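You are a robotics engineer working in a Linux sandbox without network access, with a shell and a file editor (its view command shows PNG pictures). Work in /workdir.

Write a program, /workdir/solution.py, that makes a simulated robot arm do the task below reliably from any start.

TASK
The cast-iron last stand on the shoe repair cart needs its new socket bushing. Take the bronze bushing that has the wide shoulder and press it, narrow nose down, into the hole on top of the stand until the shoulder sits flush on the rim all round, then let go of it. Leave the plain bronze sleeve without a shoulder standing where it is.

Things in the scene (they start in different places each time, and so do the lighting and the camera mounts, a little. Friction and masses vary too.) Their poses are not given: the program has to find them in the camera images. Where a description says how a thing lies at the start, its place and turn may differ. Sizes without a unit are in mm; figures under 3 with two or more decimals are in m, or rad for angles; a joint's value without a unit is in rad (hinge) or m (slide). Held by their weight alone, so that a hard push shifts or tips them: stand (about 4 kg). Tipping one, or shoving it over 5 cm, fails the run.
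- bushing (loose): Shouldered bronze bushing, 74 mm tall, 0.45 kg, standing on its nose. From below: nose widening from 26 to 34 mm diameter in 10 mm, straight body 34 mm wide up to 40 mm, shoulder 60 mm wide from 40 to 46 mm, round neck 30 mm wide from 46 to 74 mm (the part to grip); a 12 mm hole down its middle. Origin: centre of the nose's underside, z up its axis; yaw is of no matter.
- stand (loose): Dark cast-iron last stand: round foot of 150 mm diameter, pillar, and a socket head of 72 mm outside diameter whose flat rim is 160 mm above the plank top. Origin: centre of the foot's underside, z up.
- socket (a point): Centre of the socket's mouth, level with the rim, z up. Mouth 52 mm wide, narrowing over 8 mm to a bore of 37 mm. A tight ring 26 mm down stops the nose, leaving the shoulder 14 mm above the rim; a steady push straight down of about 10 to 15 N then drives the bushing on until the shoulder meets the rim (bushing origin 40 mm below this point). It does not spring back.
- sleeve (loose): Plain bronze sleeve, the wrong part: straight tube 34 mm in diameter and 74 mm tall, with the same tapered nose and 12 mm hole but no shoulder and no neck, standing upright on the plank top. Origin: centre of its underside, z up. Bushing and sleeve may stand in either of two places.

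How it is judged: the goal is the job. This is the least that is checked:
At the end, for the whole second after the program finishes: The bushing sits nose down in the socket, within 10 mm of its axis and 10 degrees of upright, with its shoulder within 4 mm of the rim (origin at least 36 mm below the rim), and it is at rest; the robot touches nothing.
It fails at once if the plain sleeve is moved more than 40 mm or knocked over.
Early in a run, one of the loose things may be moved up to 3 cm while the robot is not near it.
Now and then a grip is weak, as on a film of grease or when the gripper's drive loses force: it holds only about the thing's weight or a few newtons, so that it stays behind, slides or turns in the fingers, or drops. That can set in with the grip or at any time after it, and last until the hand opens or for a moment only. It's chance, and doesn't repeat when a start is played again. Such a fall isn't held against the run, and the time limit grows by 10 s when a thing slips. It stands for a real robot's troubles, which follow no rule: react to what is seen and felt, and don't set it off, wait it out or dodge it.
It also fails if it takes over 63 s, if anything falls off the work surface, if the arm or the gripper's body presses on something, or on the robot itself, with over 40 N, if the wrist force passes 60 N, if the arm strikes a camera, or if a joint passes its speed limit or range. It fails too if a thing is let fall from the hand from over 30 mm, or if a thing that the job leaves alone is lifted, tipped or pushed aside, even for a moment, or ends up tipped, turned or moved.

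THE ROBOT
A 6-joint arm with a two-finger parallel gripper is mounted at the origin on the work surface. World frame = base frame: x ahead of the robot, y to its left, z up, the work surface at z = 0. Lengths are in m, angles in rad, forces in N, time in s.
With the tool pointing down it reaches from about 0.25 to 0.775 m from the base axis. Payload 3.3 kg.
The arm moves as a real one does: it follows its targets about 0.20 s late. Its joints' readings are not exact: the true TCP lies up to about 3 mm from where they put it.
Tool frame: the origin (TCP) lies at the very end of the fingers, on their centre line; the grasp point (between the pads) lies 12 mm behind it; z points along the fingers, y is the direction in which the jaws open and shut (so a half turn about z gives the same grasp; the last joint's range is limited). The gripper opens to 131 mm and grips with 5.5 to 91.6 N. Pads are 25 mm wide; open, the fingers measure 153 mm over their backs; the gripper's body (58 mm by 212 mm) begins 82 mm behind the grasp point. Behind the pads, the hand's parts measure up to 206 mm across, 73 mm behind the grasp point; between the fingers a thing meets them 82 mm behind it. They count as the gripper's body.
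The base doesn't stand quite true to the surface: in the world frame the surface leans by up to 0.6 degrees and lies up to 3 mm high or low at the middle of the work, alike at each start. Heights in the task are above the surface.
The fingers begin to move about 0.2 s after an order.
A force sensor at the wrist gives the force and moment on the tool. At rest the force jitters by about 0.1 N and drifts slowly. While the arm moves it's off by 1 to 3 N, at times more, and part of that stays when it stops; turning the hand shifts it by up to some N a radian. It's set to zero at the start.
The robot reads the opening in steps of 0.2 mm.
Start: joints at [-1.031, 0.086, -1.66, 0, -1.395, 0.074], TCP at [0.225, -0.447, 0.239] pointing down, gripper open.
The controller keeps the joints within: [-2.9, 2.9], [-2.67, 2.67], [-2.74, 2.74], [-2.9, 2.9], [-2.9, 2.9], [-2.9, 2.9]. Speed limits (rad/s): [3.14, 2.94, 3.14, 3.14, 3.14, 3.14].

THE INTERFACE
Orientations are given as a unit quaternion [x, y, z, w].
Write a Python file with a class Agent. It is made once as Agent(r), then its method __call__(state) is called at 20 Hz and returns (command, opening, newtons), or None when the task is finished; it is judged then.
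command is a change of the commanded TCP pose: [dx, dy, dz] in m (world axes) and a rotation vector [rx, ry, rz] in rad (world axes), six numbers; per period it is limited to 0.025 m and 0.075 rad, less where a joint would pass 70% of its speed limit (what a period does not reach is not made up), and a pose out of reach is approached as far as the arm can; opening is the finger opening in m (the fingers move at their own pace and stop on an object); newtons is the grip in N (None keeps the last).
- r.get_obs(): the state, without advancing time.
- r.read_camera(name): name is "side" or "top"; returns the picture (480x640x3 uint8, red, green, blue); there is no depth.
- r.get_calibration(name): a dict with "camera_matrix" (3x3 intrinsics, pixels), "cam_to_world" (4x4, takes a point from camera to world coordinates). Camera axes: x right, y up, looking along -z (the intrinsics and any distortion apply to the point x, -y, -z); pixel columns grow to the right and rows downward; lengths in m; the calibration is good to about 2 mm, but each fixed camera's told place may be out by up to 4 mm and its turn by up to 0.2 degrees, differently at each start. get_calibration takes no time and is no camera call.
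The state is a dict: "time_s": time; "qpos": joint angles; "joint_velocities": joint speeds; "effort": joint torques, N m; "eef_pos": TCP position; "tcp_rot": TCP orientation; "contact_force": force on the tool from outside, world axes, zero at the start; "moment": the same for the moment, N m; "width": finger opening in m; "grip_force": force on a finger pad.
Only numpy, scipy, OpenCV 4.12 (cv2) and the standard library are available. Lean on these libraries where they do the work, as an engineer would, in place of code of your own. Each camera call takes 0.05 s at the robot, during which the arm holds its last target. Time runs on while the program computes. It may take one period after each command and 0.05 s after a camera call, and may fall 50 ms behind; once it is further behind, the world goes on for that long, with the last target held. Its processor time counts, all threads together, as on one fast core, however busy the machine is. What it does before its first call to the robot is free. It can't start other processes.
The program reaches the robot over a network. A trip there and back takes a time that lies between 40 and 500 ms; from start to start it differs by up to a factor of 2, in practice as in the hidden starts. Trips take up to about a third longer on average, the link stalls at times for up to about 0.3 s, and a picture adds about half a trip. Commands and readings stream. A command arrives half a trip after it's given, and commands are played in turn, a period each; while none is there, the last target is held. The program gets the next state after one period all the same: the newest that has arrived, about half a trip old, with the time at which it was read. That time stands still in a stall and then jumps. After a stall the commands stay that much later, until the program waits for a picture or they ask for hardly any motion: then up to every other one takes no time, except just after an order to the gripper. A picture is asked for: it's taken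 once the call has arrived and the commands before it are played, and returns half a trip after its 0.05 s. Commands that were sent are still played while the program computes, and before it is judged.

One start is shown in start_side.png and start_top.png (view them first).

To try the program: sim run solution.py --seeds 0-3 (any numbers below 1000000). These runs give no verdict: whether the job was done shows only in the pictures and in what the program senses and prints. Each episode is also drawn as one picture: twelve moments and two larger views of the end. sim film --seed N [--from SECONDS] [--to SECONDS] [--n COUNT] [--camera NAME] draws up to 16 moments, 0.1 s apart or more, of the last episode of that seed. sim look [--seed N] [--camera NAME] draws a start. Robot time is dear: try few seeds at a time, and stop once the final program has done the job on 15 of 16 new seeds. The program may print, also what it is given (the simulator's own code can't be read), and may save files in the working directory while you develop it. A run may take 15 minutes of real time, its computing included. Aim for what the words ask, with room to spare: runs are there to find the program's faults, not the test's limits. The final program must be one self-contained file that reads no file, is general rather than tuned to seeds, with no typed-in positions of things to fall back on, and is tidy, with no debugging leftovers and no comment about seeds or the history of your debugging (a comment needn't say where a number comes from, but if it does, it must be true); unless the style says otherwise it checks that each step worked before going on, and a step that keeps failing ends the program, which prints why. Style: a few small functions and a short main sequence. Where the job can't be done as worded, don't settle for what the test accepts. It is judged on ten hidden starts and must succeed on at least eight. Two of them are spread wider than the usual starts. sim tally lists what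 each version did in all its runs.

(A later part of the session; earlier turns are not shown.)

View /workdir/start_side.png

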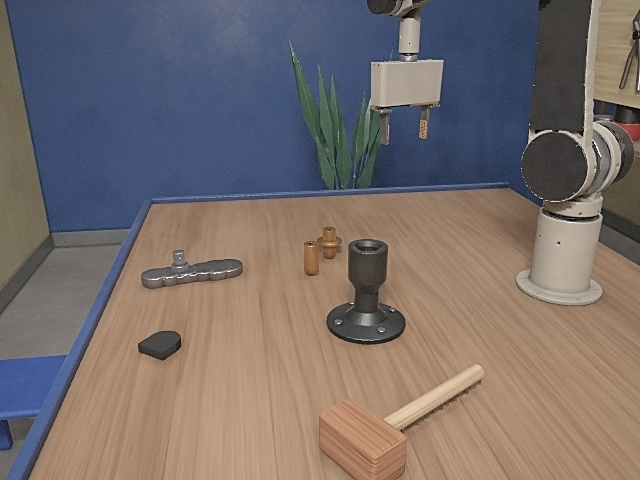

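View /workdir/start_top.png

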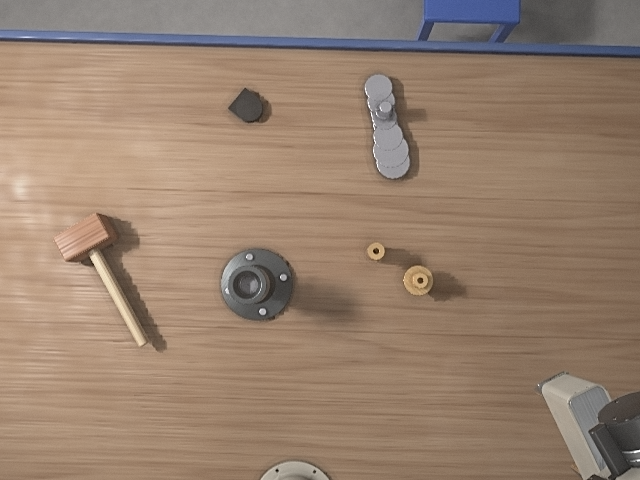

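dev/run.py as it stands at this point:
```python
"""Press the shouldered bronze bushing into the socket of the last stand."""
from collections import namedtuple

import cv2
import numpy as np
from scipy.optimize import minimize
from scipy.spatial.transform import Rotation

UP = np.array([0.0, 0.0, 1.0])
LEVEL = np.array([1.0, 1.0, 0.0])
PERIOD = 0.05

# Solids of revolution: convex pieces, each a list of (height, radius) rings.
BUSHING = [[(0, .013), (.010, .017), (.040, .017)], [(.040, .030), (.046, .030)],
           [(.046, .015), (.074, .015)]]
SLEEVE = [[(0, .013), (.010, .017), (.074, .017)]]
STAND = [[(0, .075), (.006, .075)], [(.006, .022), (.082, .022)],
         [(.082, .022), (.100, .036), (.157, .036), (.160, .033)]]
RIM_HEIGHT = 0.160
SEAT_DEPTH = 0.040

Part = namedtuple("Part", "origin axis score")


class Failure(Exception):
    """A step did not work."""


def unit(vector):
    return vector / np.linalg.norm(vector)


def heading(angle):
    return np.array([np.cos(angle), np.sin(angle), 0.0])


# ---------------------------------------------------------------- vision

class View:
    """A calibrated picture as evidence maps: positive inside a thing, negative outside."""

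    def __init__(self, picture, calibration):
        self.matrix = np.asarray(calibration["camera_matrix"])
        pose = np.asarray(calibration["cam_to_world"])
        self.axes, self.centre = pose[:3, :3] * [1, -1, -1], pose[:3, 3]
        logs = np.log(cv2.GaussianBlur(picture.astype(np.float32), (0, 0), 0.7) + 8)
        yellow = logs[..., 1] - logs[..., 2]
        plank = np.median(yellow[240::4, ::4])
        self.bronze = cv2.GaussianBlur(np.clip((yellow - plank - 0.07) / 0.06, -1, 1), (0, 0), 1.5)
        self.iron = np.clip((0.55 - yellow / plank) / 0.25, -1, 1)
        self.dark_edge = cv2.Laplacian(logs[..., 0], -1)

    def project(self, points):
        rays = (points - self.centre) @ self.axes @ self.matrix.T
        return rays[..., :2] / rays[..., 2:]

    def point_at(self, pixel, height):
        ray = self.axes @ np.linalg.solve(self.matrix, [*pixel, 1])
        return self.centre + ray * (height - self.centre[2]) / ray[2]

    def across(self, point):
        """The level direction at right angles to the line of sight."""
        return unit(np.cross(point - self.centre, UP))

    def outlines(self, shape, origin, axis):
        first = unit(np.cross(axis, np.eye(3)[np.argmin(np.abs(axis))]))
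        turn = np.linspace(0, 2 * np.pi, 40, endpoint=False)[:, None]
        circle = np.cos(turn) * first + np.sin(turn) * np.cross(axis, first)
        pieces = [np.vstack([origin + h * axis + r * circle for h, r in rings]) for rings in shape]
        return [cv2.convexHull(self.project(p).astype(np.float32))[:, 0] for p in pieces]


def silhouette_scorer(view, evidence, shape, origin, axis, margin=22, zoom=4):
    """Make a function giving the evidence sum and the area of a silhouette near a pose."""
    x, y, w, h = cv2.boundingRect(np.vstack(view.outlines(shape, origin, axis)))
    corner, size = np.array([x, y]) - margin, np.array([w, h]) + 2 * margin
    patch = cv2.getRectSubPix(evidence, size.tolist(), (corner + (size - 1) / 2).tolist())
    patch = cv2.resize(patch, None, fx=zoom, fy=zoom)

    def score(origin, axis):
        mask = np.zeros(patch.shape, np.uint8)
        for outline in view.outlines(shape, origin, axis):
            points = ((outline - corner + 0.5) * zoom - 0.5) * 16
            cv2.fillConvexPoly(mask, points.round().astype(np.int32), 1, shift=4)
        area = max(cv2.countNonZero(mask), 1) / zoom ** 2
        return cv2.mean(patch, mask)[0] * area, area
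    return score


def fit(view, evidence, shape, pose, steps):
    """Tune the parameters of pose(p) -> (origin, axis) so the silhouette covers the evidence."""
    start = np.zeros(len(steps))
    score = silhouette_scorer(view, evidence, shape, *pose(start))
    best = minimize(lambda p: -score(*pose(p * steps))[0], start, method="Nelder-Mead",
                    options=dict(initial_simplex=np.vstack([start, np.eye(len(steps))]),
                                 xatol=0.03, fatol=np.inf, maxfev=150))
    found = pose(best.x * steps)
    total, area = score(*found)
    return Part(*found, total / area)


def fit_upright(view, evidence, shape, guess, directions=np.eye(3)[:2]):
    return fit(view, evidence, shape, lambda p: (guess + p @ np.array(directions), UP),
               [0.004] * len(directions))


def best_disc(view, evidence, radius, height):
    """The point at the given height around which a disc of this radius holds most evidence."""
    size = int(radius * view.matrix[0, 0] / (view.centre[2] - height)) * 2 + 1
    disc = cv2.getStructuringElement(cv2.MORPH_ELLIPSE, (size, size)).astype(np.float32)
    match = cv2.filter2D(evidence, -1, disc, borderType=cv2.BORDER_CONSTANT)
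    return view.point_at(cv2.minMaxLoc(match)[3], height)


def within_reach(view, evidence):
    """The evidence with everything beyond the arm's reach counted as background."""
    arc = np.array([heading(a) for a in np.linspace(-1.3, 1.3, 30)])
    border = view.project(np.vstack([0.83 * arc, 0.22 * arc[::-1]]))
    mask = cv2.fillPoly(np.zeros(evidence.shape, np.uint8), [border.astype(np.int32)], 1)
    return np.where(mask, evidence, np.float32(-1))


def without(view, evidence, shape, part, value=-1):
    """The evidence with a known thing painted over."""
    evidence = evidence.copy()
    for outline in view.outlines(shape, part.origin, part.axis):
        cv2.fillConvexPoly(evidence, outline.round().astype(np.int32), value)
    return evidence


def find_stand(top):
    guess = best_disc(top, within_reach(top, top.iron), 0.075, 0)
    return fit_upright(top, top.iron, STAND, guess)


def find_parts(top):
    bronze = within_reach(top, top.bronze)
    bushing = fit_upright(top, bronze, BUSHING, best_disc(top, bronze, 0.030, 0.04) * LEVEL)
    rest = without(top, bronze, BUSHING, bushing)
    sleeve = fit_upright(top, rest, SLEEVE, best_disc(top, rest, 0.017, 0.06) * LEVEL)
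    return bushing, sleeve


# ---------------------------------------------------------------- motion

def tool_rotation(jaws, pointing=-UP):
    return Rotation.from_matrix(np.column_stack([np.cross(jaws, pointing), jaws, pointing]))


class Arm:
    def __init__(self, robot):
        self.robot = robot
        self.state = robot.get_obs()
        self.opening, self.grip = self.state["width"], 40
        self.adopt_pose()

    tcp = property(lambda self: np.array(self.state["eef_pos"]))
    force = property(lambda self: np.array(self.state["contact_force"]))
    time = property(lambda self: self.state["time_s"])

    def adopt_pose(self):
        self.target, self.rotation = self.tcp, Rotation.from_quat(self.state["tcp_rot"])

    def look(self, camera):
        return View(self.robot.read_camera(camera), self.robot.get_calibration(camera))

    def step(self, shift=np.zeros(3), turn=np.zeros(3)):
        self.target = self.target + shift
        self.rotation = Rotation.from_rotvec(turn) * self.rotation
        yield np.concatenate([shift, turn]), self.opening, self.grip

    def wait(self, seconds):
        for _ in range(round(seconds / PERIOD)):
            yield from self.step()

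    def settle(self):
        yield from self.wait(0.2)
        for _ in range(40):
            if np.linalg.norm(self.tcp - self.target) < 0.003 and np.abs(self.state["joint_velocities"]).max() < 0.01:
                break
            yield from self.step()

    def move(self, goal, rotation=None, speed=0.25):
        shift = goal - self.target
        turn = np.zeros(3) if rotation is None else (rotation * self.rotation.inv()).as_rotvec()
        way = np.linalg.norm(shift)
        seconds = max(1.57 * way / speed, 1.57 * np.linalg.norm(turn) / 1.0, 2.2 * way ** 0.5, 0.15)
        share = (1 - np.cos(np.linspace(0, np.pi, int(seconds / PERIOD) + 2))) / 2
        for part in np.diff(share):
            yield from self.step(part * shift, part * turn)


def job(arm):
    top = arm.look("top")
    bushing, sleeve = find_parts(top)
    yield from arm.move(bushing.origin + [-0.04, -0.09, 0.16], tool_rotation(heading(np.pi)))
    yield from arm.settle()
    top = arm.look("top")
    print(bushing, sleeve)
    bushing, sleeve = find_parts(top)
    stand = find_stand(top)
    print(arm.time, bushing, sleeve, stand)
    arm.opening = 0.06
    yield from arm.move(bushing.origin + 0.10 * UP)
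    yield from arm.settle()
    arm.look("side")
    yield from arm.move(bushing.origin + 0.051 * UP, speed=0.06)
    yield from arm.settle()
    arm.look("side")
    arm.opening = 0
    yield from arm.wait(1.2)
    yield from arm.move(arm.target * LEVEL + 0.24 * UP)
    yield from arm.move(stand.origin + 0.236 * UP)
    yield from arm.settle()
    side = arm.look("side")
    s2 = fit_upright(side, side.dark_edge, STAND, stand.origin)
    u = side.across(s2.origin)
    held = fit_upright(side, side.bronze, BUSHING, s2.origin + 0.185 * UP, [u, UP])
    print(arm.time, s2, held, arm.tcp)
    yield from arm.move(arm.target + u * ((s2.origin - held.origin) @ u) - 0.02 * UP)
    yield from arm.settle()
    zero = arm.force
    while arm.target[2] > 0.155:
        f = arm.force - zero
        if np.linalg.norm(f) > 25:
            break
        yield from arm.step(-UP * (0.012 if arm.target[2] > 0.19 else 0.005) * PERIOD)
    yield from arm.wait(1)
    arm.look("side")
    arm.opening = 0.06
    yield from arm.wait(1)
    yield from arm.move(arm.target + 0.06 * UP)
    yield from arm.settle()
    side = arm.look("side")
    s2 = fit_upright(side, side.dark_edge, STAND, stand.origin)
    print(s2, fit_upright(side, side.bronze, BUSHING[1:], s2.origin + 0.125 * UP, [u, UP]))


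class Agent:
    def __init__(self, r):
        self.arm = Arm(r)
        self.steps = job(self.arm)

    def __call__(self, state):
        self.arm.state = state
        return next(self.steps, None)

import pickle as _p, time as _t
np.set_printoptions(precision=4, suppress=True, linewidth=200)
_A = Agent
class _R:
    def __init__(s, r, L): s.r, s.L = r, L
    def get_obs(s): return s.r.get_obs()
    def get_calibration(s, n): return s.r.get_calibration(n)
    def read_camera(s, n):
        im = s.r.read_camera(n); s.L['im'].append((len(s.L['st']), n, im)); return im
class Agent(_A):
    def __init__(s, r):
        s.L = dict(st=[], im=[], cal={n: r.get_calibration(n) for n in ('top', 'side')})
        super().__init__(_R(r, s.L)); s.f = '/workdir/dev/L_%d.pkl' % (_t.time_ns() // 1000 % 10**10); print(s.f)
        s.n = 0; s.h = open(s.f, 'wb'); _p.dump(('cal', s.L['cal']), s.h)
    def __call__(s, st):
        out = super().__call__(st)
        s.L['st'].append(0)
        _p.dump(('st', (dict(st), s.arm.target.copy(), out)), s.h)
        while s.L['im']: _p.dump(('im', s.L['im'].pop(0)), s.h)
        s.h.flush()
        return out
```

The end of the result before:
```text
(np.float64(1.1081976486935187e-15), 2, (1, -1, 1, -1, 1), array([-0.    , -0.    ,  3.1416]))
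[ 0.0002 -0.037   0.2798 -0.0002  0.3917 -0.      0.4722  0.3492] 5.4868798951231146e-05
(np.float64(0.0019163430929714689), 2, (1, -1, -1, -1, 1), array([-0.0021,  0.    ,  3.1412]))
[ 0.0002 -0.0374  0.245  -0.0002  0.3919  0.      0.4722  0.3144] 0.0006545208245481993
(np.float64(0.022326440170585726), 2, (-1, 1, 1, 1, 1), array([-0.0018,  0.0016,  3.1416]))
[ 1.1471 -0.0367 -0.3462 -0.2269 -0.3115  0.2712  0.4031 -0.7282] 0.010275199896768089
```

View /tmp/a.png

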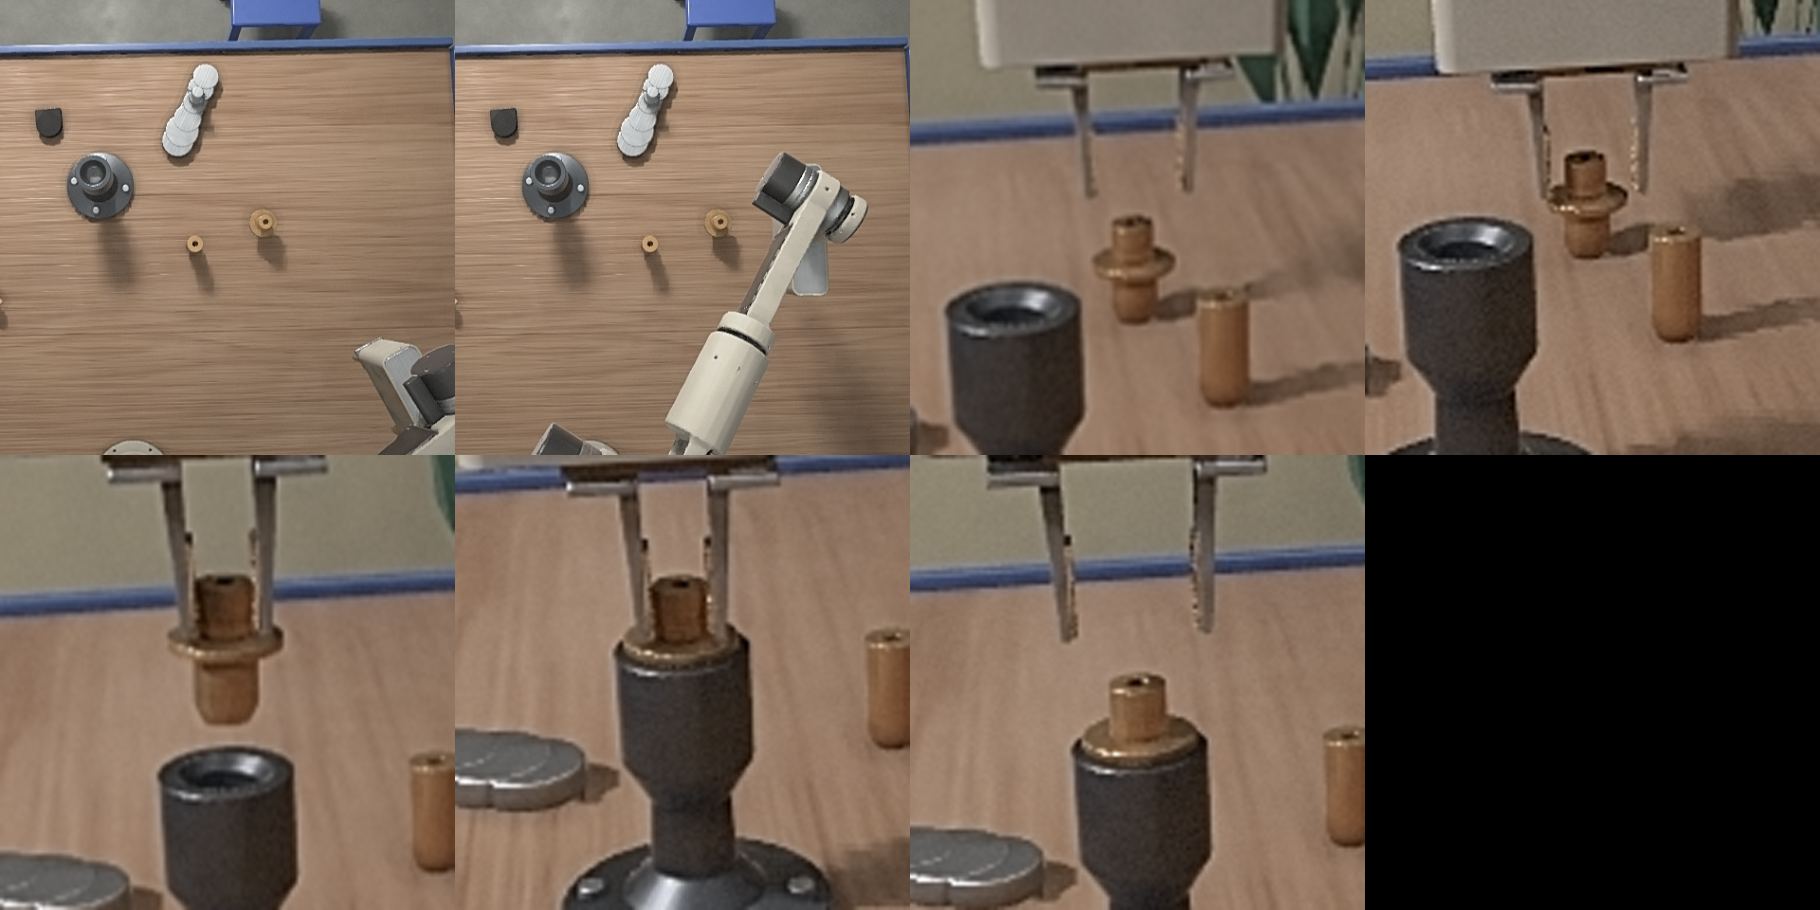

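```bash
cd /workdir; cat > solution.py <<'E'
"""Press the shouldered bronze bushing into the socket of the last stand.

Things are found by fitting their silhouettes to the camera pictures. The steps are generators
that yield one robot command per period and raise Failure when their check does not pass.
"""
from collections import namedtuple

import cv2
import numpy as np
from scipy.interpolate import interp1d
from scipy.ndimage import gaussian_filter1d
from scipy.optimize import minimize
from scipy.spatial.distance import cdist
from scipy.spatial.transform import Rotation

UP = np.array([0.0, 0.0, 1.0])
LEVEL = np.array([1.0, 1.0, 0.0])
PERIOD = 0.05

# Solids of revolution: convex pieces, each a list of (height, radius) rings.
BUSHING = [[(0, .013), (.010, .017), (.040, .017)], [(.040, .030), (.046, .030)],
           [(.046, .015), (.074, .015)]]
SLEEVE = [[(0, .013), (.010, .017), (.074, .017)]]
STAND = [[(0, .075), (.006, .075)], [(.006, .022), (.082, .022)],
         [(.082, .022), (.100, .036), (.157, .036), (.160, .033)]]
RIM_HEIGHT = 0.160
SEAT_DEPTH = 0.040
NECK_WIDTH = 0.030

GRIP_HEIGHT = 0.051    # fingertips above the bushing's nose
HOVER = 0.022          # nose above the rim while lining up
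OPENING = 0.064
GRIP_FORCE = 60
SEAT_FORCE = 24        # well above what the tight ring takes
MAX_LEAD = 0.007       # target below the TCP when feeling the way down: bounds the force
ATTEMPTS = 5

Part = namedtuple("Part", "origin axis score")
Scene = namedtuple("Scene", "bushing sleeve stand")


class Failure(Exception):
    """A step did not work."""


def require(condition, complaint):
    if not condition:
        raise Failure(complaint)


def unit(vector):
    return vector / np.linalg.norm(vector)


def heading(angle):
    return np.array([np.cos(angle), np.sin(angle), 0.0])


# ---------------------------------------------------------------- vision

class View:
    """A calibrated picture as evidence maps: positive inside a thing, negative outside."""

    def __init__(self, picture, calibration):
        self.matrix = np.asarray(calibration["camera_matrix"])
        pose = np.asarray(calibration["cam_to_world"])
        self.axes, self.centre = pose[:3, :3] * [1, -1, -1], pose[:3, 3]
        logs = np.log(cv2.GaussianBlur(picture.astype(np.float32), (0, 0), 0.7) + 8)
        yellow = logs[..., 1] - logs[..., 2]
        plank = np.median(yellow[240::4, ::4])
        self.bronze = cv2.GaussianBlur(np.clip((yellow - plank - 0.06) / 0.05, -1, 1), (0, 0), 1.5)
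        self.iron = np.clip((0.55 - yellow / plank) / 0.25, -1, 1)
        self.dark_edge = cv2.Laplacian(logs[..., 0], -1)

    def project(self, points):
        rays = (points - self.centre) @ self.axes @ self.matrix.T
        return rays[..., :2] / rays[..., 2:]

    def point_at(self, pixel, height):
        ray = self.axes @ np.linalg.solve(self.matrix, [*pixel, 1])
        return self.centre + ray * (height - self.centre[2]) / ray[2]

    def across(self, point):
        """The level direction at right angles to the line of sight."""
        return unit(np.cross(point - self.centre, UP))

    def outlines(self, shape, origin, axis):
        first = unit(np.cross(axis, np.eye(3)[np.argmin(np.abs(axis))]))
        turn = np.linspace(0, 2 * np.pi, 40, endpoint=False)[:, None]
        circle = np.cos(turn) * first + np.sin(turn) * np.cross(axis, first)
        pieces = [np.vstack([origin + h * axis + r * circle for h, r in rings]) for rings in shape]
        return [cv2.convexHull(self.project(p).astype(np.float32))[:, 0] for p in pieces]


def scorer(view, evidence, shape, origin, axis, margin=25, zoom=4):
    """Make a function giving the evidence sum and the area of a silhouette near this pose."""
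    x, y, w, h = cv2.boundingRect(np.vstack(view.outlines(shape, origin, axis)))
    corner, size = np.array([x, y]) - margin, np.array([w, h]) + 2 * margin
    patch = cv2.getRectSubPix(evidence, size.tolist(), (corner + (size - 1) / 2).tolist())
    patch = cv2.resize(patch, None, fx=zoom, fy=zoom)

    def score(*pose):
        mask = np.zeros(patch.shape, np.uint8)
        for outline in view.outlines(shape, *pose):
            points = ((outline - corner + 0.5) * zoom - 0.5) * 16
            cv2.fillConvexPoly(mask, points.round().astype(np.int32), 1, shift=4)
        area = max(cv2.countNonZero(mask), 1) / zoom ** 2
        return np.array([cv2.mean(patch, mask)[0] * area, area])
    return score


def fit(sights, shape, pose, starts):
    """Tune p so that the silhouettes at pose(p) -> (origin, axis) cover the most evidence."""
    starts = np.atleast_2d(starts)
    scorers = [scorer(*sight, shape, *pose(starts.mean(axis=0))) for sight in sights]

    def score(p):
        return sum(each(*pose(p)) for each in scorers)

    start = max(starts, key=lambda p: score(p)[0])
    simplex = np.vstack([start, start + 0.004 * np.eye(len(start))])
    best = minimize(lambda p: -score(p)[0], start, method="Nelder-Mead",
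                    options=dict(initial_simplex=simplex, xatol=1e-4, fatol=np.inf, maxfev=120)).x
    return Part(*pose(best), np.divide(*score(best)))


def fit_upright(view, evidence, shape, guess, directions=np.eye(3)[:2], search=0):
    """Slide an upright shape along two directions, after a coarse search this far either way."""
    grid = np.arange(-search, search + 1e-6, 0.004)
    return fit([(view, evidence)], shape, lambda p: (guess + p @ np.array(directions), UP),
               [(a, b) for a in grid for b in grid])


def best_disc(view, evidence, radius, height):
    """The spot within reach above which a disc of this radius holds the most evidence."""
    size = int(radius * view.matrix[0, 0] / (view.centre[2] - height)) * 2 + 1
    disc = cv2.getStructuringElement(cv2.MORPH_ELLIPSE, (size, size)).astype(np.float32)
    match = cv2.filter2D(evidence + 1, -1, disc, borderType=cv2.BORDER_CONSTANT)
    arc = np.array([heading(a) for a in np.linspace(-1.2, 1.2, 30)])
    border = view.project(np.vstack([0.80 * arc, 0.25 * arc[::-1]])).astype(np.int32)
    reach = cv2.fillPoly(np.zeros(match.shape, np.uint8), [border], 1)
    return view.point_at(cv2.minMaxLoc(match, reach)[3], height) * LEVEL


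def without(view, evidence, shape, part, value):
    """The evidence with a known thing painted over."""
    evidence = evidence.copy()
    for outline in view.outlines(shape, part.origin, part.axis):
        points = outline.round().astype(np.int32)
        cv2.fillConvexPoly(evidence, points, value)
        cv2.polylines(evidence, [points], True, value, 3)
    return evidence


def find_scene(top):
    stand = fit_upright(top, top.iron, STAND, best_disc(top, top.iron, 0.075, 0))
    require(stand.score > 0.35, "the stand is not in sight")
    bushing = fit_upright(top, top.bronze, BUSHING, best_disc(top, top.bronze, 0.030, 0.04))
    rest = without(top, top.bronze, BUSHING, bushing, -1)
    sleeve = fit_upright(top, rest, SLEEVE, best_disc(top, rest, 0.017, 0.06))
    require(bushing.score > 0.1, "the bushing is not in sight")
    return Scene(bushing, sleeve, stand)


# ---------------------------------------------------------------- planning

def tool_rotation(jaws, pointing=-UP):
    return Rotation.from_matrix(np.column_stack([np.cross(jaws, pointing), jaws, pointing]))


def hand_points():
    """Points that fill the open fingers and the gripper's body, in the tool frame."""
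    back = OPENING / 2 + 0.011
    fingers = np.mgrid[-.0125:.0125:3j, -back:back:2j, -.085:0:7j]
    body = np.mgrid[-.029:.029:3j, -.106:.106:11j, -.200:-.085:5j]
    return np.vstack([grid.reshape(3, -1).T for grid in (fingers, body)])


def clearance(points, scene):
    """The least gap between these points and the things to be left alone."""
    centres = np.array([scene.sleeve.origin, scene.stand.origin, scene.stand.origin])
    radii, heights = np.array([0.017, 0.036, 0.075]), np.array([0.074, RIM_HEIGHT, 0.012])
    return np.maximum(cdist(points[:, :2], centres[:, :2]) - radii, points[:, 2:] - heights).min()


def plan_grip(scene):
    """A pose on the upright neck; where there is room, the jaws leave the side view open."""
    point = scene.bushing.origin + GRIP_HEIGHT * UP

    def merit(turn):
        points = point + tool_rotation(heading(np.pi + turn)).apply(hand_points())
        return min(clearance(points, scene), 0.025) - 0.005 * abs(turn)
    return point, tool_rotation(heading(np.pi + max(np.linspace(-1.5, 1.5, 21), key=merit)))


def plan_carry(start, goal, sleeve):
    """Waypoints straight up and then across, so that the load never hangs over the sleeve."""
    way = (goal - start) * LEVEL
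    sideways = unit(np.cross(way, UP))
    offset = (sleeve.origin - start) @ sideways
    waypoints = [start * LEVEL + goal * UP, goal]
    if abs(offset) < 0.08 and 0 < (sleeve.origin - start) @ way < way @ way:
        waypoints.insert(1, sleeve.origin - np.copysign(0.09, offset) * sideways + goal * UP)
    return waypoints


# ---------------------------------------------------------------- motion

class Arm:
    """The robot, its newest state and the pose it has been told to take."""

    tcp = property(lambda self: np.array(self.state["eef_pos"]))
    force = property(lambda self: np.array(self.state["contact_force"]) - self.bias)
    holding = property(lambda self: abs(self.state["width"] - NECK_WIDTH) < 0.003)

    def __init__(self, robot):
        self.robot, self.state = robot, robot.get_obs()
        self.opening, self.bias = OPENING, np.zeros(3)
        self.adopt_pose()
        self.home = self.target

    def adopt_pose(self):
        self.target, self.rotation = self.tcp, Rotation.from_quat(self.state["tcp_rot"])

    def look(self, camera):
        return View(self.robot.read_camera(camera), self.robot.get_calibration(camera))

    def step(self, shift=np.zeros(3), turn=np.zeros(3)):
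        self.target = self.target + shift
        self.rotation = Rotation.from_rotvec(turn) * self.rotation
        yield np.concatenate([shift, turn]), self.opening, GRIP_FORCE

    def wait_for(self, condition, seconds):
        for _ in range(round(seconds / PERIOD)):
            yield from self.step()
            if condition():
                return True
        return False

    def mean_force(self):
        readings = []
        for _ in range(4):
            yield from self.step()
            readings.append(self.force)
        return np.mean(readings, axis=0)

    def settle(self):
        def arrived():
            return (np.linalg.norm(self.tcp - self.target) < 0.003
                    and np.abs(self.state["joint_velocities"]).max() < 0.02)
        if not (yield from self.wait_for(arrived, 2)):
            self.adopt_pose()

    def move(self, waypoints, rotation=None, speed=0.3, loaded=False):
        """Follow the waypoints with rounded corners and ends, turning evenly on the way."""
        points = np.vstack([self.target, waypoints])
        turn = np.zeros(3) if rotation is None else (rotation * self.rotation.inv()).as_rotvec()
        way = np.cumsum([0, *np.linalg.norm(np.diff(points, axis=0), axis=1) + 1e-6])
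        seconds = max(way[-1] / speed, np.linalg.norm(turn) / 0.8)
        path = interp1d(way, np.hstack([points, np.outer(way / way[-1], turn)]), axis=0)
        samples = path(np.pad(np.linspace(0, way[-1], int(seconds / PERIOD) + 2), 7, "edge"))
        samples = gaussian_filter1d(samples, 2.8, axis=0, mode="nearest", truncate=2.5)
        for change in np.diff(samples, axis=0):
            yield from self.step(change[:3], change[3:])
        yield from self.settle()
        require(self.holding or not loaded, "the bushing slipped out of the fingers")

    def feel_down(self, floor, limit):
        """Go down to this height, giving way sideways; True if this force stopped it first."""
        for _ in range(round(12 / PERIOD)):
            force = self.force
            if force[2] > limit:
                return True
            if self.target[2] <= floor + 1e-6:
                yield from self.settle()
                return self.force[2] > limit
            speed = 0.016 if force[2] < 3 else 0.006
            room = self.target[2] - max(floor, self.tcp[2] - MAX_LEAD)
            sideways = np.clip(force - np.clip(force, -1.5, 1.5), -8, 8) * LEVEL
            yield from self.step(0.0005 * PERIOD * sideways - np.clip(room, 0, speed * PERIOD) * UP)
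        raise Failure("the hand makes no headway downwards")


# ---------------------------------------------------------------- steps

def approach(arm):
    """Find the things, stop just short of the bushing and look again in case any has moved."""
    scene = find_scene(arm.look("top"))
    point, rotation = plan_grip(scene)
    beside = Rotation.from_rotvec(-0.11 / np.hypot(*point[:2]) * UP).apply(point)
    yield from arm.move(beside + 0.08 * UP, rotation)
    return find_scene(arm.look("top"))


def grip(arm, point, rotation):
    yield from arm.move([point * LEVEL + arm.target * UP, point + 0.033 * UP], rotation)
    arm.bias = arm.bias + (yield from arm.mean_force())
    blocked = yield from arm.feel_down(point[2], 6)
    require(not blocked or arm.tcp[2] < point[2] + 0.004, "the fingers met something on the way down")
    arm.opening = 0
    yield from arm.wait_for(lambda: arm.state["grip_force"] > 0.7 * GRIP_FORCE, 1.8)
    require(arm.holding, "the fingers did not close on the neck")
    require(arm.state["grip_force"] > 0.5 * GRIP_FORCE, "the grip is weak")


def lift(arm):
    yield from arm.move(arm.target + 0.012 * UP, loaded=True)
    weight = -(yield from arm.mean_force())[2]
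    require(weight > 2.5, "the bushing stayed behind")


def line_up(arm, scene):
    """Carry the bushing over the socket and centre it by the side camera; returns the stand."""
    goal = scene.stand.origin + (RIM_HEIGHT + HOVER + GRIP_HEIGHT) * UP
    yield from arm.move(plan_carry(arm.target, goal, scene.sleeve), loaded=True)
    side = arm.look("side")
    stand = fit_upright(side, side.dark_edge, STAND, scene.stand.origin, search=0.008)
    across = side.across(stand.origin)
    wanted = stand.origin + (RIM_HEIGHT + HOVER) * UP
    bronze = without(side, side.bronze, SLEEVE, scene.sleeve, 0)
    held = fit_upright(side, bronze, BUSHING, wanted, [across, UP], search=0.012)
    print("hover", arm.state["time_s"], stand.origin - scene.stand.origin, stand.score, held.origin - wanted, held.score)
    yield from arm.move(arm.target + wanted - held.origin - (HOVER - 0.005) * UP, loaded=True)
    return stand


def press(arm):
    floor = RIM_HEIGHT - 0.008
    require((yield from arm.feel_down(floor, SEAT_FORCE)), "nothing stopped the push")
    yield from arm.wait_for(lambda: False, 0.6)
    print("press", arm.state["time_s"], arm.tcp, arm.force)


def release(arm):
    """Take the load off the arm, open the fingers and rise clear."""
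    yield from arm.move(arm.target * LEVEL + arm.tcp * UP)
    arm.opening = OPENING
    yield from arm.wait_for(lambda: arm.state["width"] > OPENING - 0.005, 2)
    yield from arm.move(arm.target + 0.07 * UP)


def check_seated(arm, scene):
    side = arm.look("side")
    stand = fit_upright(side, side.dark_edge, STAND, scene.stand.origin, search=0.008)
    seat = stand.origin + (RIM_HEIGHT - SEAT_DEPTH) * UP
    bronze = without(side, side.bronze, SLEEVE, scene.sleeve, 0)
    seen = fit_upright(side, bronze, BUSHING[1:], seat, [side.across(seat), UP], search=0.016)
    print("seat", stand.origin - scene.stand.origin, seen.origin - seat, seen.score)
    require(seen.score > 0.1 and seen.origin[2] - seat[2] < 0.003, "the shoulder is not on the rim")


def job(arm):
    for _ in range(ATTEMPTS):
        try:
            scene = yield from approach(arm)
            yield from grip(arm, *plan_grip(scene))
            yield from lift(arm)
            yield from line_up(arm, scene)
            yield from press(arm)
            yield from release(arm)
            check_seated(arm, scene)
            print("The bushing is seated.")
            return
        except Failure as why:
            print(f"At {arm.state['time_s']:.1f} s: {why}.")
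            yield from release(arm)
            yield from arm.move([arm.target * LEVEL + arm.home * UP, arm.home])
            arm.look("top"); arm.look("side")
            if "slipped" in str(why): return
    print("Giving up.")


class Agent:
    def __init__(self, r):
        self.arm = Arm(r)
        self.steps = job(self.arm)

    def __call__(self, state):
        self.arm.state = state
        return next(self.steps, None)
E
cat >> dev/log.py <<'E'
_fs = find_scene
def find_scene(*a, **k):
    s = _fs(*a, **k); print('scene', *[f"{(p.origin*1e3).round(1)} {'' if p.axis[2]==1 else p.axis.round(2)} {p.score:.2f} |" for p in s[:3]]); return s
E
mkdir -p dev/old; mv dev/L_* dev/old; cat solution.py dev/log.py > dev/run.py; sim run dev/run.py --seeds 4-10
```

```text
seed 4: ran (27.2 s, 0.12 s of it while the program computed)
  peaks (forces smoothed over 0.04 s; joint_speed as a share of its limit): {'wrist_N': 35.4, 'joint_speed': 0.32}
  printed:
    /workdir/dev/L_8342291004.pkl
    scene [ 485.1 -320.9    0. ]  0.91 | [ 539.4 -207.3    0. ]  0.71 | [696.7 130.3   0. ]  0.83 |
    scene [ 485. -321.    0.]  0.92 | [ 539.4 -207.5    0. ]  0.73 | [696.7 130.3   0. ]  0.83 |
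    hover 12.1833 [0.0031 0.0081 0.    ] 0.016598186656718073 [-0.003  -0.0001 -0.0007] 0.6317362399523083
    press 19.3083 [0.7002 0.1316 0.1683] [-5.538   1.4935 35.0286]
    seat [0.0033 0.008  0.    ] [-0.0003 -0.     -0.0033] 0.7163298276137888
    The bushing is seated.
seed 5: ran (26.74 s, 0.14 s of it while the program computed)
  peaks (forces smoothed over 0.04 s; joint_speed as a share of its limit): {'wrist_N': 40.92, 'joint_speed': 0.36}
  printed:
    /workdir/dev/L_8342297270.pkl
    scene [ 504.5 -284.8    0. ]  0.93 | [ 433.6 -315.3    0. ]  0.81 | [561.6  83.1   0. ]  0.95 |
    scene [ 523.6 -298.7    0. ]  0.94 | [ 433.1 -314.8    0. ]  0.83 | [561.6  83.1   0. ]  0.95 |
    hover 11.7583 [0.001  0.0013 0.    ] 0.02525542397575542 [-0.0013  0.0001 -0.0015] 0.663334909969987
    press 18.7667 [0.5639 0.0833 0.1691] [-8.0098  4.0023 39.7203]
    seat [0.0009 0.0005 0.    ] [ 0.0002 -0.     -0.0026] 0.7591839614241525
    The bushing is seated.
seed 6: ran (23.4 s, 0.11 s of it while the program computed)
  peaks (forces smoothed over 0.04 s; joint_speed as a share of its limit): {'wrist_N': 42.64, 'joint_speed': 0.3}
  printed:
    /workdir/dev/L_8342300856.pkl
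    scene [ 523.8 -172.8    0. ]  0.87 | [ 514.7 -326.     0. ]  0.71 | [531.2  95.5   0. ]  0.92 |
    scene [ 524.8 -169.8    0. ]  0.79 | [582.6 494.1   0. ]  -0.08 | [531.2  95.5   0. ]  0.92 |
    hover 11.6333 [0.0019 0.0043 0.    ] 0.02485459194983121 [-0.0034  0.0005 -0.0005] 0.6564254686841585
    press 18.725 [0.5364 0.0979 0.1698] [-8.1501  1.9848 41.7626]
    seat [0.0016 0.0026 0.    ] [ 0.0027 -0.0004 -0.0011] 0.7466642263694612
    The bushing is seated.
seed 7: ran (21.12 s, 0.15 s of it while the program computed)
  peaks (forces smoothed over 0.04 s; joint_speed as a share of its limit): {'wrist_N': 45.79, 'joint_speed': 0.25}
  printed:
    /workdir/dev/L_8342271921.pkl
    scene [ 544.3 -392.7    0. ]  0.92 | [ 457.9 -160.2    0. ]  0.82 | [479.2 210.5   0. ]  0.96 |
    scene [ 543.9 -392.9    0. ]  0.93 | [ 457.5 -160.5    0. ]  0.85 | [479.1 210.5   0. ]  0.96 |
    hover 12.9333 [ 0.0085 -0.02    0.    ] 0.0013735564761708906 [-0.0124  0.0025 -0.0136] 0.7609933149458249
    press 16.65 [0.4934 0.2089 0.2145] [-9.1009  2.3208 44.679 ]
    seat [-0.0031 -0.0026  0.    ] [ 0.0381 -0.0084 -0.0109] 0.5353128105960897
    The bushing is seated.
seed 8: ran (23.62 s, 0.12 s of it while the program computed)
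  peaks (forces smoothed over 0.04 s; joint_speed as a share of its limit): {'wrist_N': 50.73, 'joint_speed': 0.33}
  printed:
    /workdir/dev/L_8357648675.pkl
    scene [ 489.  -255.7    0. ]  0.85 | [ 433.3 -348.3    0. ]  0.54 | [423.4 145.6   0. ]  0.95 |
    scene [ 504.6 -250.4    0. ]  0.85 | [ 428.2 -340.3    0. ]  0.09 | [423.4 145.6   0. ]  0.96 |
    hover 12.2833 [-0.0027 -0.0049  0.    ] 0.021307146013127245 [-0.0009  0.0003 -0.0007] 0.5261253301251638
    press 19.25 [0.4252 0.1456 0.1693] [-11.4222   1.0056  48.9555]
    seat [-0.0029 -0.0058  0.    ] [ 0.001  -0.0003 -0.0028] 0.5340719469081686
    The bushing is seated.
seed 9: ran (25.11 s, 0.12 s of it while the program computed)
  peaks (forces smoothed over 0.04 s; joint_speed as a share of its limit): {'wrist_N': 46.39, 'joint_speed': 0.3}
  printed:
    /workdir/dev/L_8358816923.pkl
    scene [ 510.  -107.4    0. ]  0.85 | [ 446.5 -304.1    0. ]  0.68 | [660.4   8.7   0. ]  0.95 |
    scene [495.8 -83.1   0. ]  0.60 | [ 446.2 -309.6    0. ]  0.15 | [660.4   8.7   0. ]  0.94 |
    hover 12.4917 [-0.0019  0.0126  0.    ] 0.02181619002438803 [ 0.0036 -0.0001 -0.0032] 0.5072622357981543
    press 20.4417 [0.6582 0.0124 0.1703] [-12.7048   3.5576  44.1176]
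    seat [-0.0019  0.0126  0.    ] [ 0.0008 -0.     -0.0044] 0.46978223408270947
    The bushing is seated.
seed 10: ran (20.73 s, 0.22 s of it while the program computed)
  peaks (forces smoothed over 0.04 s; joint_speed as a share of its limit): {'wrist_N': 45.29, 'joint_speed': 0.37}
  printed:
    /workdir/dev/L_8359434473.pkl
    scene [ 441.5 -213.3    0. ]  0.94 | [ 519.2 -195.8    0. ]  0.77 | [538.2 -15.4   0. ]  0.94 |
    scene [ 441.5 -214.     0. ]  0.94 | [ 519.3 -195.9    0. ]  0.79 | [538.3 -15.4   0. ]  0.94 |
    hover 12.4083 [ 0.0004 -0.0008  0.    ] 0.0020607135298532533 [-0.0014  0.0002 -0.0058] 0.3943442500890975
    press 16.1667 [ 0.5421 -0.0155  0.2095] [-8.499   2.1011 44.3681]
    seat [-0.0169 -0.0033  0.    ] [-0.017   0.0027 -0.0046] 0.617117782180427
    The bushing is seated.
seed 4 drawn, picture: /workdir/pics/film_10_4.png
seed 5 drawn, picture: /workdir/pics/film_10_5.png
seed 6 drawn, picture: /workdir/pics/film_10_6.png
seed 7 drawn, picture: /workdir/pics/film_10_7.png
seed 8 drawn, picture: /workdir/pics/film_10_8.png
seed 9 drawn, picture: /workdir/pics/film_10_9.png
seed 10 drawn, picture: /workdir/pics/film_10_10.png
7 run
```

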